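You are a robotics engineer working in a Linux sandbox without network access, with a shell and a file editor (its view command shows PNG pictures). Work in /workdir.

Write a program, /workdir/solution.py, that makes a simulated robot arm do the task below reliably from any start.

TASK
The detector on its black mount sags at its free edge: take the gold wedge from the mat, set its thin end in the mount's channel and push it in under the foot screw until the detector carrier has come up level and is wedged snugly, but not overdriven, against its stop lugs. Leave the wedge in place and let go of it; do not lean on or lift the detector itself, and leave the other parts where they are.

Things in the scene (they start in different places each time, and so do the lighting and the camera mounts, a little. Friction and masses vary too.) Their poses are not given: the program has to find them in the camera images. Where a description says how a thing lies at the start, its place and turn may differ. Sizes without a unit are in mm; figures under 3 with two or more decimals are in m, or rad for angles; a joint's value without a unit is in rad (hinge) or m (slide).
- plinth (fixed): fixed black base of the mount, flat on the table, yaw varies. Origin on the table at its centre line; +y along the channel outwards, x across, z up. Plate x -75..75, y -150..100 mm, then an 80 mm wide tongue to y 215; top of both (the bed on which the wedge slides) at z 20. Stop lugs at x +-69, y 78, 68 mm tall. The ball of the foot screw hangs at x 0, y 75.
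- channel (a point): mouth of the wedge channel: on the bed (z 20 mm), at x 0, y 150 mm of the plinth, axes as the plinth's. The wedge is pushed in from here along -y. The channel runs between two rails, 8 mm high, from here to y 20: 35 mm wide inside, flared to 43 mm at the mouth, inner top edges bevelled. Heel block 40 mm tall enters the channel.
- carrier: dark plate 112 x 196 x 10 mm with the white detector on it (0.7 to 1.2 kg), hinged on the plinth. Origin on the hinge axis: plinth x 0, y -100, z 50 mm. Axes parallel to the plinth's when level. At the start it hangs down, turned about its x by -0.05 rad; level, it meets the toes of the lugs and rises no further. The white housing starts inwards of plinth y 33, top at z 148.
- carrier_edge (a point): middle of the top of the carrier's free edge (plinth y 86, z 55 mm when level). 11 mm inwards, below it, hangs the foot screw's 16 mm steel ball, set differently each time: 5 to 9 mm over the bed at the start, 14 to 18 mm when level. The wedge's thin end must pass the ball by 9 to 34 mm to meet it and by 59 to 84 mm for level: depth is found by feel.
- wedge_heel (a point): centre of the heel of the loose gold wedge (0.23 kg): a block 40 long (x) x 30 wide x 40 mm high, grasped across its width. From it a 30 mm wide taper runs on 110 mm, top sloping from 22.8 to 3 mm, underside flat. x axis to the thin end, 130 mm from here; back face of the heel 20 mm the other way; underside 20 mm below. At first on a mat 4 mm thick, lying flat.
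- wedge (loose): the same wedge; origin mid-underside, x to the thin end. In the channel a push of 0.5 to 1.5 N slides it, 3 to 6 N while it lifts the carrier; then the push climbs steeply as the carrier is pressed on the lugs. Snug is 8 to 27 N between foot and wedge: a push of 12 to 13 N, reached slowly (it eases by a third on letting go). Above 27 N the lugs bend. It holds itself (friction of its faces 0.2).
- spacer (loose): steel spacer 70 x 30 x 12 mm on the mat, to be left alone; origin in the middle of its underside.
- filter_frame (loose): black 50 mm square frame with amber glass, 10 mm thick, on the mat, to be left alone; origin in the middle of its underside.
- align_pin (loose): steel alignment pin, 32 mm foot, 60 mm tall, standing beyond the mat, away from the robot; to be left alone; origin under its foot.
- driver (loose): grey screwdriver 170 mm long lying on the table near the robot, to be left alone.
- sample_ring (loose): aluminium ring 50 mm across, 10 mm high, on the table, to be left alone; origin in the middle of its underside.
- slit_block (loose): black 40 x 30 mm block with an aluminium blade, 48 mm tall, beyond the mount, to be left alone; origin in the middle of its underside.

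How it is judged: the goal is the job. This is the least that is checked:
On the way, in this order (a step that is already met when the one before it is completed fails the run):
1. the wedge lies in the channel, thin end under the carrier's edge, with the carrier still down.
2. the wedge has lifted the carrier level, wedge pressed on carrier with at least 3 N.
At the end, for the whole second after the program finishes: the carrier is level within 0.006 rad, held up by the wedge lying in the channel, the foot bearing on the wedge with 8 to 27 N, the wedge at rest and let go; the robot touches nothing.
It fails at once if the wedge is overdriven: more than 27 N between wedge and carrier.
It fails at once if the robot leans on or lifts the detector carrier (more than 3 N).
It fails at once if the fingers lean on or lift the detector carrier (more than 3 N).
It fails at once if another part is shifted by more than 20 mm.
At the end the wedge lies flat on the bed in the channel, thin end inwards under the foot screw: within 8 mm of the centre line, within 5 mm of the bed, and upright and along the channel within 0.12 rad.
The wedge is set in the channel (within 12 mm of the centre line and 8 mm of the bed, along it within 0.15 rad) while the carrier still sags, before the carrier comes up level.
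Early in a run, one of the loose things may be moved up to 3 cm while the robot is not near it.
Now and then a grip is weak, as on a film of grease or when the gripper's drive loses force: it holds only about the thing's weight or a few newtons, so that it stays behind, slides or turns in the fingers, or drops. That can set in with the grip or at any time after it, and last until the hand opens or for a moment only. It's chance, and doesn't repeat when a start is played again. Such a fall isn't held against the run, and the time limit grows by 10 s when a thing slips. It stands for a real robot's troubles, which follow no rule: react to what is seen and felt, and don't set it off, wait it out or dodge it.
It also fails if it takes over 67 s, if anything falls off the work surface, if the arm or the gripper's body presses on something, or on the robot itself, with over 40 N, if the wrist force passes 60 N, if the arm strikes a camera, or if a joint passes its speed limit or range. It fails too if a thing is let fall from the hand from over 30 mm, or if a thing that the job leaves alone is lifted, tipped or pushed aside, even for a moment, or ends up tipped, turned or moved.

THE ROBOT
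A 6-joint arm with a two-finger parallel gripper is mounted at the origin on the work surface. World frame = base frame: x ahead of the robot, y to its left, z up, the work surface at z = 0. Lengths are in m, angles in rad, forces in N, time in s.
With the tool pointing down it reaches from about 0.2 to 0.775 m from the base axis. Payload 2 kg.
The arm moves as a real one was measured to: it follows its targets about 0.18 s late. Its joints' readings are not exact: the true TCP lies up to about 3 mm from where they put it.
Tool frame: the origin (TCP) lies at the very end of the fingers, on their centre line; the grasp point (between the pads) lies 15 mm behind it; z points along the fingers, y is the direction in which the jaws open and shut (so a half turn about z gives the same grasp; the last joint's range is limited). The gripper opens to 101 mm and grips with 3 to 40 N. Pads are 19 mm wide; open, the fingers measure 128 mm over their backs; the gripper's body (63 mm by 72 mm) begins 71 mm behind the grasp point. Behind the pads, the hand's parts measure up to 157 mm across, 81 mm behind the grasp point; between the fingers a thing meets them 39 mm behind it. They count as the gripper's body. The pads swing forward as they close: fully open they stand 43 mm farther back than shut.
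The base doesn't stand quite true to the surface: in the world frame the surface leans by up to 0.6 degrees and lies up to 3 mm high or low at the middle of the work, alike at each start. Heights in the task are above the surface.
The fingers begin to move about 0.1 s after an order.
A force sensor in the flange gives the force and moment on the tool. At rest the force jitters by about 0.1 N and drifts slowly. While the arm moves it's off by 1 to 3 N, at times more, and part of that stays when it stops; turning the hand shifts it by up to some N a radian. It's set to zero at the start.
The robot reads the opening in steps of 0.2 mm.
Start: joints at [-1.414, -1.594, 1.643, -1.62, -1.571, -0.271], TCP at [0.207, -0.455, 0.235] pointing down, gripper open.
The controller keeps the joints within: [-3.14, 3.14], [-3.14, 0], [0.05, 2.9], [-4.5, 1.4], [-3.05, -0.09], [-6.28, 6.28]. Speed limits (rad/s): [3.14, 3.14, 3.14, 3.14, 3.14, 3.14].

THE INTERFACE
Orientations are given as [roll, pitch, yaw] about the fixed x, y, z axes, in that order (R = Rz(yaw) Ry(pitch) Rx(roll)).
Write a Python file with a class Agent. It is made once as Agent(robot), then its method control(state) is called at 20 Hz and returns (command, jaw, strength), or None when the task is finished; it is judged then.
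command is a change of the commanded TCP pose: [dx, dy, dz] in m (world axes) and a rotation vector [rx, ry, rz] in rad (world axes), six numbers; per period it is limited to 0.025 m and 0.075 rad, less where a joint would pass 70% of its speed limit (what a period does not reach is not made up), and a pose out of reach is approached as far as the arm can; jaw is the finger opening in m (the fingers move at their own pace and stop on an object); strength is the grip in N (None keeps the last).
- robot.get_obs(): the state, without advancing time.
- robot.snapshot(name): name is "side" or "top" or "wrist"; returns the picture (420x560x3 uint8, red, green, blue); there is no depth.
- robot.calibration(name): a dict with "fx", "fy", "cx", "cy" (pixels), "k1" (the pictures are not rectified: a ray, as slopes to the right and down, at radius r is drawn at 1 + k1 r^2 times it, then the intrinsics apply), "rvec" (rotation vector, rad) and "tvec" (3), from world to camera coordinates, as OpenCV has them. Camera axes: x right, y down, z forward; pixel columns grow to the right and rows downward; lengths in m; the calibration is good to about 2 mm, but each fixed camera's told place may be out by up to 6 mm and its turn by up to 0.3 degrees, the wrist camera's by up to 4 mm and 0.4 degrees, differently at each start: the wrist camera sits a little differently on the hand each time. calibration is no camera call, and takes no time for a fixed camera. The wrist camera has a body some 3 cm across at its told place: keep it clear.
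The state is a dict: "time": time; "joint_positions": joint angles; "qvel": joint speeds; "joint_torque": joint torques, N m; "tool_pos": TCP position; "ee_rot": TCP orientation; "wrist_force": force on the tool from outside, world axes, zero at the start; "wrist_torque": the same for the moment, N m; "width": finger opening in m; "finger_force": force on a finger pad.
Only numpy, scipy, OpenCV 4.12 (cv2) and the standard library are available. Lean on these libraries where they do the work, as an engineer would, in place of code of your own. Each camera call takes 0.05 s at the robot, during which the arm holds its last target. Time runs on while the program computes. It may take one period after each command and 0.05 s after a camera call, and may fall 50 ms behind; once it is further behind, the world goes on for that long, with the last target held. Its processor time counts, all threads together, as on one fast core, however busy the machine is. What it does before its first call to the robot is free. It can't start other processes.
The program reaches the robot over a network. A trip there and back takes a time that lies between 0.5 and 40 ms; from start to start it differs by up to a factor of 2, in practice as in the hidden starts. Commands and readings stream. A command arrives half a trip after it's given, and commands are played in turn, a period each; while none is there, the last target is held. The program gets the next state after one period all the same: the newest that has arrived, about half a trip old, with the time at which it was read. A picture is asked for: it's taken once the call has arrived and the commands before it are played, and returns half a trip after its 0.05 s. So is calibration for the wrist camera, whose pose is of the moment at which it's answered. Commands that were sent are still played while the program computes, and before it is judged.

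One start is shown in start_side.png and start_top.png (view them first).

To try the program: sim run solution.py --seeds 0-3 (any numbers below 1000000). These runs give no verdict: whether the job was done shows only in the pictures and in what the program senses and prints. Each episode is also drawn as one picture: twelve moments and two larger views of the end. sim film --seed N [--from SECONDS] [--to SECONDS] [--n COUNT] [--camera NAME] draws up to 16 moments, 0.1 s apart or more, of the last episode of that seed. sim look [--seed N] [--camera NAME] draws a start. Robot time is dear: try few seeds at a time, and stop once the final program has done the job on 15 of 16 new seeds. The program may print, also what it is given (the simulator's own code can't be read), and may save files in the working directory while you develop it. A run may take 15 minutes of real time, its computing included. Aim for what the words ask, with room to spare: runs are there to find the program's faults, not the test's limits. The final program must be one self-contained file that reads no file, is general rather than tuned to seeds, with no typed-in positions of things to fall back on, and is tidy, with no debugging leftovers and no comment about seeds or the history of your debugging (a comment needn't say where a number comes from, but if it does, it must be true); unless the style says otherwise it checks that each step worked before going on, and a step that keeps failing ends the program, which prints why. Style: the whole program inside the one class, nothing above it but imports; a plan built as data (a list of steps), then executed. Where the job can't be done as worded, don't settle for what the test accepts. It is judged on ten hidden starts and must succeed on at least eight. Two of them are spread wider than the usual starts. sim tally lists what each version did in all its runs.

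View /workdir/start_side.png

View /workdir/start_top.png

```bash
cd /workdir; ls -la; sim --help; sim run --help; sim look --help; sim film --help; nproc; python3 -c "import matplotlib; print(1)"
```

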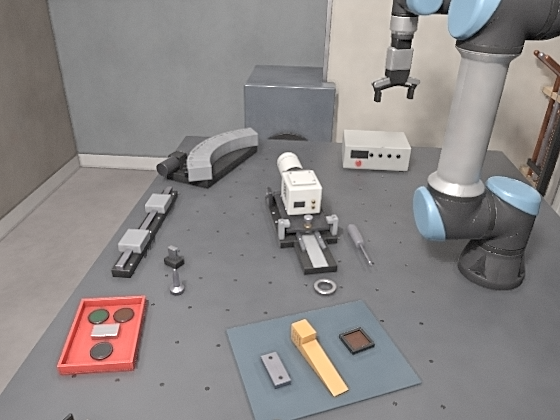

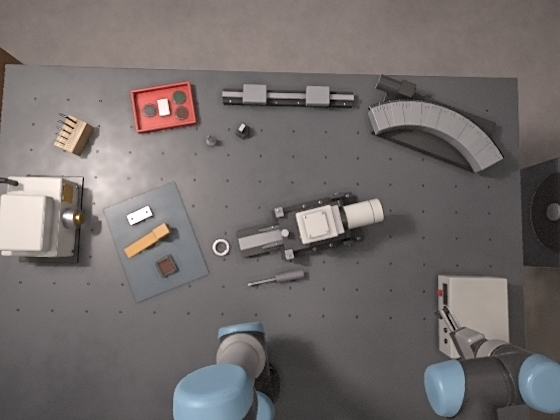

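```text
total 608
drwxr-xr-x  3 agent agent   4096 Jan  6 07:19 .
drwxr-xr-x 23 root  root    4096 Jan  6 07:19 ..
drwxr-xr-x  2 agent agent   4096 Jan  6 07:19 pics
-rw-r--r--  1 agent agent 311765 Jan  1  1970 start_side.png
-rw-r--r--  1 agent agent 293311 Jan  1  1970 start_top.png
usage: sim [-h] {run,look,film,tally} ...

positional arguments:
  {run,look,film,tally}

options:
  -h, --help            show this help message and exit
usage: sim run [-h] [--seeds SEEDS] [--film] program

positional arguments:
  program

options:
  -h, --help     show this help message and exit
  --seeds SEEDS
  --film
usage: sim look [-h] [--seed SEED] [--camera CAMERA]

options:
  -h, --help       show this help message and exit
  --seed SEED
  --camera CAMERA
usage: sim film [-h] [--seed SEED] [--from START] [--to STOP] [--n N]
                [--camera CAMERA]

options:
  -h, --help       show this help message and exit
  --seed SEED
  --from START
  --to STOP
  --n N
  --camera CAMERA
4
Traceback (most recent call last):
  File "<string>", line 1, in <module>
    import matplotlib; print(1)
    ^^^^^^^^^^^^^^^^^
ModuleNotFoundError: No module named 'matplotlib'
```

```bash
cd /workdir; for s in 0 1 2; do sim look --seed $s; done; sim look --seed 0 --camera wrist; ls pics; sim tally
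```

```text
picture: /workdir/pics/look_1.png
picture: /workdir/pics/look_2.png
picture: /workdir/pics/look_3.png
picture: /workdir/pics/look_4.png
look_1.png
look_2.png
look_3.png
look_4.png
no runs yet
```

View /workdir/pics/look_1.png

View /workdir/pics/look_2.png

View /workdir/pics/look_4.png

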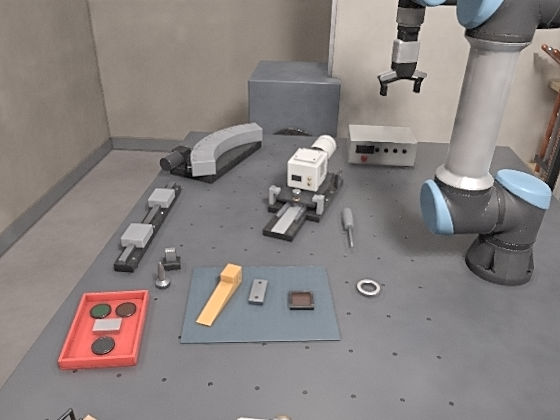

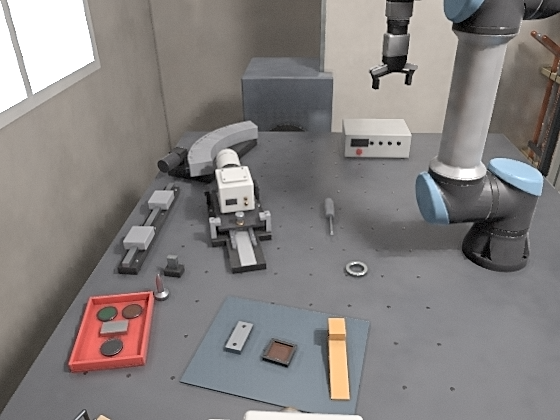

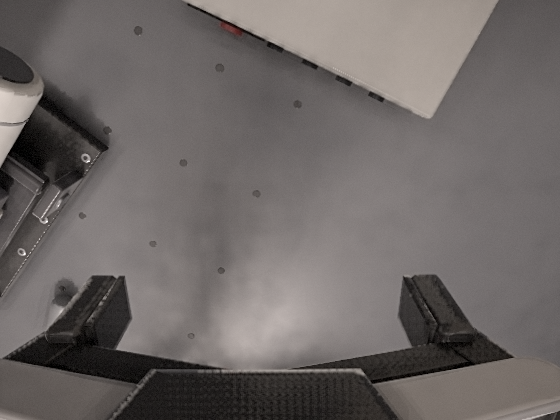

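```bash
cd /workdir; mkdir -p data; cat > probe.py <<'E'
import numpy as np, cv2, pickle, os, time
class Agent:
    def __init__(s, robot):
        s.r=robot
    def control(s, st):
        d={'st':st}
        for n in ('top','side','wrist'):
            d[n]=s.r.snapshot(n); d['c'+n]=s.r.calibration(n)
        k=len([f for f in os.listdir('/workdir/data') if f.startswith('s')])
        fn='/workdir/data/s_%f.pkl'%time.time()
        pickle.dump(d,open(fn,'wb')); print(fn)
        np.set_printoptions(precision=4,suppress=True)
        if k<1: print(st)
        for n in ('top','side','wrist'): print(n,d['c'+n])
        return None
E
sim run probe.py --seeds 0-11; ls data
```

```text
seed 0: ran (1.47 s)
  peaks (forces smoothed over 0.04 s; joint_speed as a share of its limit): {'wrist_N': 0.02, 'joint_speed': 0.0}
  printed:
    /workdir/data/s_1799220025.493066.pkl
    {'time': 0.0, 'joint_positions': array([-1.4143, -1.5939,  1.6434, -1.6203, -1.5708, -0.2713]), 'qvel': array([ 0.0015, -0.0008, -0.0019, -0.0019, -0.002 ,  0.0001]), 'joint_torque': array([  0.1872, -21.8365, -22.4923,  -2.4064,  -0.0082,   0.0065]), 'tool_pos': array([ 0.2074, -0.4549,  0.235 ]), 'ee_rot': array([ 3.1416,  0.    , -1.143 ]), 'wrist_force': array([0., 0., 0.]), 'wrist_torque': array([-0.    , -0.0004,  0.0003]), 'finger_force': 0.0, 'width': 0.10089000000000001}
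    top {'fx': 402.09979328832264, 'fy': 402.09979328832264, 'cx': 279.3106796392169, 'cy': 210.98679303202223, 'k1': 0.0163717723229666, 'rvec': array([ 2.1644, -2.1793,  0.1239]), 'tvec': array([-0.0788,  0.5355,  1.1467])}
    side {'fx': 458.3312101775954, 'fy': 458.3312101775954, 'cx': 275.9598463250356, 'cy': 212.0342270627671, 'k1': -0.04839157415808425, 'rvec': array([ 0.1415, -2.6901,  1.5591]), 'tvec': array([0.5219, 0.1254, 1.0682])}
    wrist {'fx': 409.23006797164237, 'fy': 409.23006797164237, 'cx': 282.05047928293686, 'cy': 211.74066746248099, 'k1': -0.059924438523900087, 'rvec': array([-0.6402,  2.9402,  0.5656]), 'tvec': array([-0.0086,  0.3911,  0.5961])}
seed 1: ran (1.47 s)
  peaks (forces smoothed over 0.04 s; joint_speed as a share of its limit): {'wrist_N': 0.02, 'joint_speed': 0.0}
  printed:
    /workdir/data/s_1799220025.692411.pkl
    top {'fx': 402.09979328832264, 'fy': 402.09979328832264, 'cx': 279.3106796392169, 'cy': 210.98679303202223, 'k1': 0.0163717723229666, 'rvec': array([ 2.1432, -2.1862,  0.1291]), 'tvec': array([-0.0572,  0.532 ,  1.1648])}
    side {'fx': 458.3312101775954, 'fy': 458.3312101775954, 'cx': 275.9598463250356, 'cy': 212.0342270627671, 'k1': -0.04839157415808425, 'rvec': array([ 0.0784, -2.6833,  1.5375]), 'tvec': array([0.5237, 0.0981, 1.0907])}
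    wrist {'fx': 409.23006797164237, 'fy': 409.23006797164237, 'cx': 282.05047928293686, 'cy': 211.74066746248099, 'k1': -0.059924438523900087, 'rvec': array([-0.6402,  2.9402,  0.5656]), 'tvec': array([-0.0086,  0.3911,  0.5961])}
seed 2: ran (1.47 s)
  peaks (forces smoothed over 0.04 s; joint_speed as a share of its limit): {'wrist_N': 0.02, 'joint_speed': 0.0}
  printed:
    /workdir/data/s_1799220025.519039.pkl
    top {'fx': 402.09979328832264, 'fy': 402.09979328832264, 'cx': 279.3106796392169, 'cy': 210.98679303202223, 'k1': 0.0163717723229666, 'rvec': array([ 2.198 , -2.1622,  0.1547]), 'tvec': array([-0.09  ,  0.536 ,  1.1695])}
    side {'fx': 458.3312101775954, 'fy': 458.3312101775954, 'cx': 275.9598463250356, 'cy': 212.0342270627671, 'k1': -0.04839157415808425, 'rvec': array([ 0.1407, -2.6899,  1.5282]), 'tvec': array([0.5354, 0.1247, 1.0973])}
    wrist {'fx': 409.23006797164237, 'fy': 409.23006797164237, 'cx': 282.05047928293686, 'cy': 211.74066746248099, 'k1': -0.059924438523900087, 'rvec': array([-0.6402,  2.9402,  0.5656]), 'tvec': array([-0.0086,  0.3911,  0.5961])}
seed 3: ran (1.47 s)
  peaks (forces smoothed over 0.04 s; joint_speed as a share of its limit): {'wrist_N': 0.02, 'joint_speed': 0.0}
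  printed:
    /workdir/data/s_1799220026.237559.pkl
    top {'fx': 402.09979328832264, 'fy': 402.09979328832264, 'cx': 279.3106796392169, 'cy': 210.98679303202223, 'k1': 0.0163717723229666, 'rvec': array([ 2.205 , -2.1542,  0.0839]), 'tvec': array([-0.0683,  0.5132,  1.1874])}
    side {'fx': 458.3312101775954, 'fy': 458.3312101775954, 'cx': 275.9598463250356, 'cy': 212.0342270627671, 'k1': -0.04839157415808425, 'rvec': array([ 0.128 , -2.6629,  1.5919]), 'tvec': array([0.5064, 0.1376, 1.0865])}
    wrist {'fx': 409.23006797164237, 'fy': 409.23006797164237, 'cx': 282.05047928293686, 'cy': 211.74066746248099, 'k1': -0.059924438523900087, 'rvec': array([-0.6402,  2.9402,  0.5656]), 'tvec': array([-0.0086,  0.3911,  0.5961])}
seed 4: ran (1.47 s)
  peaks (forces smoothed over 0.04 s; joint_speed as a share of its limit): {'wrist_N': 0.02, 'joint_speed': 0.0}
  printed:
    /workdir/data/s_1799220030.299222.pkl
    top {'fx': 402.09979328832264, 'fy': 402.09979328832264, 'cx': 279.3106796392169, 'cy': 210.98679303202223, 'k1': 0.0163717723229666, 'rvec': array([ 2.1695, -2.1446,  0.1174]), 'tvec': array([-0.0689,  0.5349,  1.1676])}
    side {'fx': 458.3312101775954, 'fy': 458.3312101775954, 'cx': 275.9598463250356, 'cy': 212.0342270627671, 'k1': -0.04839157415808425, 'rvec': array([ 0.0719, -2.7178,  1.5411]), 'tvec': array([0.5043, 0.1202, 1.0904])}
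    wrist {'fx': 409.23006797164237, 'fy': 409.23006797164237, 'cx': 282.05047928293686, 'cy': 211.74066746248099, 'k1': -0.059924438523900087, 'rvec': array([-0.6402,  2.9402,  0.5656]), 'tvec': array([-0.0086,  0.3911,  0.5961])}
seed 5: ran (1.47 s)
  peaks (forces smoothed over 0.04 s; joint_speed as a share of its limit): {'wrist_N': 0.02, 'joint_speed': 0.0}
  printed:
    /workdir/data/s_1799220030.319082.pkl
    top {'fx': 402.09979328832264, 'fy': 402.09979328832264, 'cx': 279.3106796392169, 'cy': 210.98679303202223, 'k1': 0.0163717723229666, 'rvec': array([ 2.1653, -2.1978,  0.1366]), 'tvec': array([-0.0713,  0.5243,  1.161 ])}
    side {'fx': 458.3312101775954, 'fy': 458.3312101775954, 'cx': 275.9598463250356, 'cy': 212.0342270627671, 'k1': -0.04839157415808425, 'rvec': array([ 0.0865, -2.6637,  1.5529]), 'tvec': array([0.518 , 0.121 , 1.0847])}
    wrist {'fx': 409.23006797164237, 'fy': 409.23006797164237, 'cx': 282.05047928293686, 'cy': 211.74066746248099, 'k1': -0.059924438523900087, 'rvec': array([-0.6402,  2.9402,  0.5656]), 'tvec': array([-0.0086,  0.3911,  0.5961])}
seed 6: ran (1.47 s)
  peaks (forces smoothed over 0.04 s; joint_speed as a share of its limit): {'wrist_N': 0.02, 'joint_speed': 0.0}
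  printed:
    /workdir/data/s_1799220030.380158.pkl
    top {'fx': 402.09979328832264, 'fy': 402.09979328832264, 'cx': 279.3106796392169, 'cy': 210.98679303202223, 'k1': 0.0163717723229666, 'rvec': array([ 2.1947, -2.166 ,  0.1064]), 'tvec': array([-0.0918,  0.536 ,  1.168 ])}
    side {'fx': 458.3312101775954, 'fy': 458.3312101775954, 'cx': 275.9598463250356, 'cy': 212.0342270627671, 'k1': -0.04839157415808425, 'rvec': array([ 0.12  , -2.6903,  1.5824]), 'tvec': array([0.5044, 0.1469, 1.0823])}
    wrist {'fx': 409.23006797164237, 'fy': 409.23006797164237, 'cx': 282.05047928293686, 'cy': 211.74066746248099, 'k1': -0.059924438523900087, 'rvec': array([-0.6402,  2.9402,  0.5656]), 'tvec': array([-0.0086,  0.3911,  0.5961])}
seed 7: ran (1.47 s)
  peaks (forces smoothed over 0.04 s; joint_speed as a share of its limit): {'wrist_N': 0.02, 'joint_speed': 0.0}
  printed:
    /workdir/data/s_1799220031.026091.pkl
    top {'fx': 402.09979328832264, 'fy': 402.09979328832264, 'cx': 279.3106796392169, 'cy': 210.98679303202223, 'k1': 0.0163717723229666, 'rvec': array([ 2.1884, -2.1251,  0.1178]), 'tvec': array([-0.0737,  0.5274,  1.1488])}
    side {'fx': 458.3312101775954, 'fy': 458.3312101775954, 'cx': 275.9598463250356, 'cy': 212.0342270627671, 'k1': -0.04839157415808425, 'rvec': array([ 0.0802, -2.6946,  1.5045]), 'tvec': array([0.5118, 0.0873, 1.078 ])}
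    wrist {'fx': 409.23006797164237, 'fy': 409.23006797164237, 'cx': 282.05047928293686, 'cy': 211.74066746248099, 'k1': -0.059924438523900087, 'rvec': array([-0.6402,  2.9402,  0.5656]), 'tvec': array([-0.0086,  0.3911,  0.5961])}
seed 8: ran (1.47 s)
  peaks (forces smoothed over 0.04 s; joint_speed as a share of its limit): {'wrist_N': 0.02, 'joint_speed': 0.0}
  printed:
    /workdir/data/s_1799220035.032539.pkl
    top {'fx': 402.09979328832264, 'fy': 402.09979328832264, 'cx': 279.3106796392169, 'cy': 210.98679303202223, 'k1': 0.0163717723229666, 'rvec': array([ 2.2188, -2.1651,  0.1318]), 'tvec': array([-0.1028,  0.5289,  1.1695])}
    side {'fx': 458.3312101775954, 'fy': 458.3312101775954, 'cx': 275.9598463250356, 'cy': 212.0342270627671, 'k1': -0.04839157415808425, 'rvec': array([ 0.0921, -2.7023,  1.5425]), 'tvec': array([0.5225, 0.1303, 1.0983])}
    wrist {'fx': 409.23006797164237, 'fy': 409.23006797164237, 'cx': 282.05047928293686, 'cy': 211.74066746248099, 'k1': -0.059924438523900087, 'rvec': array([-0.6402,  2.9402,  0.5656]), 'tvec': array([-0.0086,  0.3911,  0.5961])}
seed 9: ran (1.47 s)
  peaks (forces smoothed over 0.04 s; joint_speed as a share of its limit): {'wrist_N': 0.02, 'joint_speed': 0.0}
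  printed:
    /workdir/data/s_1799220034.885629.pkl
    top {'fx': 402.09979328832264, 'fy': 402.09979328832264, 'cx': 279.3106796392169, 'cy': 210.98679303202223, 'k1': 0.0163717723229666, 'rvec': array([ 2.1383, -2.1959,  0.1348]), 'tvec': array([-0.0607,  0.5432,  1.168 ])}
    side {'fx': 458.3312101775954, 'fy': 458.3312101775954, 'cx': 275.9598463250356, 'cy': 212.0342270627671, 'k1': -0.04839157415808425, 'rvec': array([ 0.151 , -2.7057,  1.5422]), 'tvec': array([0.5337, 0.1254, 1.0956])}
    wrist {'fx': 409.23006797164237, 'fy': 409.23006797164237, 'cx': 282.05047928293686, 'cy': 211.74066746248099, 'k1': -0.059924438523900087, 'rvec': array([-0.6402,  2.9402,  0.5656]), 'tvec': array([-0.0086,  0.3911,  0.5961])}
seed 10: ran (1.47 s)
  peaks (forces smoothed over 0.04 s; joint_speed as a share of its limit): {'wrist_N': 0.02, 'joint_speed': 0.0}
  printed:
    /workdir/data/s_1799220035.167795.pkl
    top {'fx': 402.09979328832264, 'fy': 402.09979328832264, 'cx': 279.3106796392169, 'cy': 210.98679303202223, 'k1': 0.0163717723229666, 'rvec': array([ 2.2221, -2.1675,  0.0866]), 'tvec': array([-0.0986,  0.5082,  1.1966])}
    side {'fx': 458.3312101775954, 'fy': 458.3312101775954, 'cx': 275.9598463250356, 'cy': 212.0342270627671, 'k1': -0.04839157415808425, 'rvec': array([ 0.1393, -2.7127,  1.5481]), 'tvec': array([0.5253, 0.1379, 1.1116])}
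    wrist {'fx': 409.23006797164237, 'fy': 409.23006797164237, 'cx': 282.05047928293686, 'cy': 211.74066746248099, 'k1': -0.059924438523900087, 'rvec': array([-0.6402,  2.9402,  0.5656]), 'tvec': array([-0.0086,  0.3911,  0.5961])}
seed 11: ran (1.47 s)
  peaks (forces smoothed over 0.04 s; joint_speed as a share of its limit): {'wrist_N': 0.02, 'joint_speed': 0.0}
  printed:
    /workdir/data/s_1799220035.894698.pkl
    top {'fx': 402.09979328832264, 'fy': 402.09979328832264, 'cx': 279.3106796392169, 'cy': 210.98679303202223, 'k1': 0.0163717723229666, 'rvec': array([ 2.1564, -2.1703,  0.1076]), 'tvec': array([-0.0571,  0.5302,  1.1795])}
    side {'fx': 458.3312101775954, 'fy': 458.3312101775954, 'cx': 275.9598463250356, 'cy': 212.0342270627671, 'k1': -0.04839157415808425, 'rvec': array([ 0.0759, -2.7257,  1.5067]), 'tvec': array([0.508 , 0.1008, 1.1043])}
    wrist {'fx': 409.23006797164237, 'fy': 409.23006797164237, 'cx': 282.05047928293686, 'cy': 211.74066746248099, 'k1': -0.059924438523900087, 'rvec': array([-0.6402,  2.9402,  0.5656]), 'tvec': array([-0.0086,  0.3911,  0.5961])}
12 run
s_1799220025.493066.pkl
s_1799220025.519039.pkl
s_1799220025.692411.pkl
s_1799220026.237559.pkl
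s_1799220030.299222.pkl
s_1799220030.319082.pkl
s_1799220030.380158.pkl
s_1799220031.026091.pkl
s_1799220034.885629.pkl
s_1799220035.032539.pkl
s_1799220035.167795.pkl
s_1799220035.894698.pkl
```

```bash
cd /workdir/data; i=0; for t in 25.493066 25.692411 25.519039 26.237559 30.299222 30.319082 30.380158 31.026091 35.032539 34.885629 35.167795 35.894698; do mv s_17992200$t.pkl s$i.pkl; i=$((i+1)); done; cd ..
cat > util.py <<'E'
import numpy as np, cv2, pickle
from scipy.spatial.transform import Rotation as Ro
np.set_printoptions(precision=4,suppress=True,linewidth=160)
def load(n): return pickle.load(open(f'/workdir/data/{n}.pkl','rb'))
def proj(c,P):
    P=np.asarray(P,float); R=Ro.from_rotvec(c['rvec']).as_matrix(); q=P@R.T+c['tvec']; s=q[...,:2]/q[...,2:]
    s=s*(1+c['k1']*(s**2).sum(-1,keepdims=True)); return s*[c['fx'],c['fy']]+[c['cx'],c['cy']]
def campos(c):
    R=Ro.from_rotvec(c['rvec']).as_matrix(); return -R.T@c['tvec'],R
def ortho(im,c,x0,x1,y0,y1,z,res):
    X,Y=np.meshgrid(np.arange(x1,x0,-res),np.arange(y1,y0,-res),indexing='ij')
    uv=proj(c,np.stack([X,Y,0*X+z],-1)).astype('f4'); return cv2.remap(im,uv[...,0],uv[...,1],cv2.INTER_CUBIC)
def save(n,im): cv2.imwrite(f'/workdir/pics/{n}.png',im[...,::-1])
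def grid(L,n):
    L=list(L)
    while len(L)%n: L.append(L[0]*0)
    return np.vstack([np.hstack(L[i:i+n]) for i in range(0,len(L),n)])
E
python3 -c "
from util import *
d=load('s0')
for n in ('top','side','wrist'): print(campos(d['c'+n]))
Rt=Ro.from_euler('xyz',d['st']['ee_rot']).as_matrix(); p,R=campos(d['cwrist']); print(Rt.T@(p-d['st']['tool_pos']), Rt.T@R.T)
save('a',grid([ortho(load(f's{i}')['top'],load(f's{i}')['ctop'],.2,.8,-.45,.55,.02,.0016) for i in range(12)],3))
"
```

View /workdir/pics/a.png

```text
(array([ 0.412 , -0.0713,  1.1971]), array([[-0.0073, -0.9999,  0.0088],
       [-0.9945,  0.0064, -0.1047],
       [ 0.1046, -0.0095, -0.9945]]))
(array([0.452 , 0.91  , 0.6299]), array([[-0.9954, -0.0931,  0.0203],
       [-0.064 ,  0.4942, -0.867 ],
       [ 0.0707, -0.8644, -0.4979]]))
(array([ 0.2349, -0.5351,  0.4086]), array([[-0.9095, -0.4157, -0.0006],
       [-0.3862,  0.8446,  0.3709],
       [-0.1537,  0.3375, -0.9287]]))
[ 0.0843  0.0083 -0.1736] [[ 0.0009 -0.9287 -0.3709]
 [ 1.      0.001  -0.0002]
 [ 0.0006 -0.3709  0.9287]]
```

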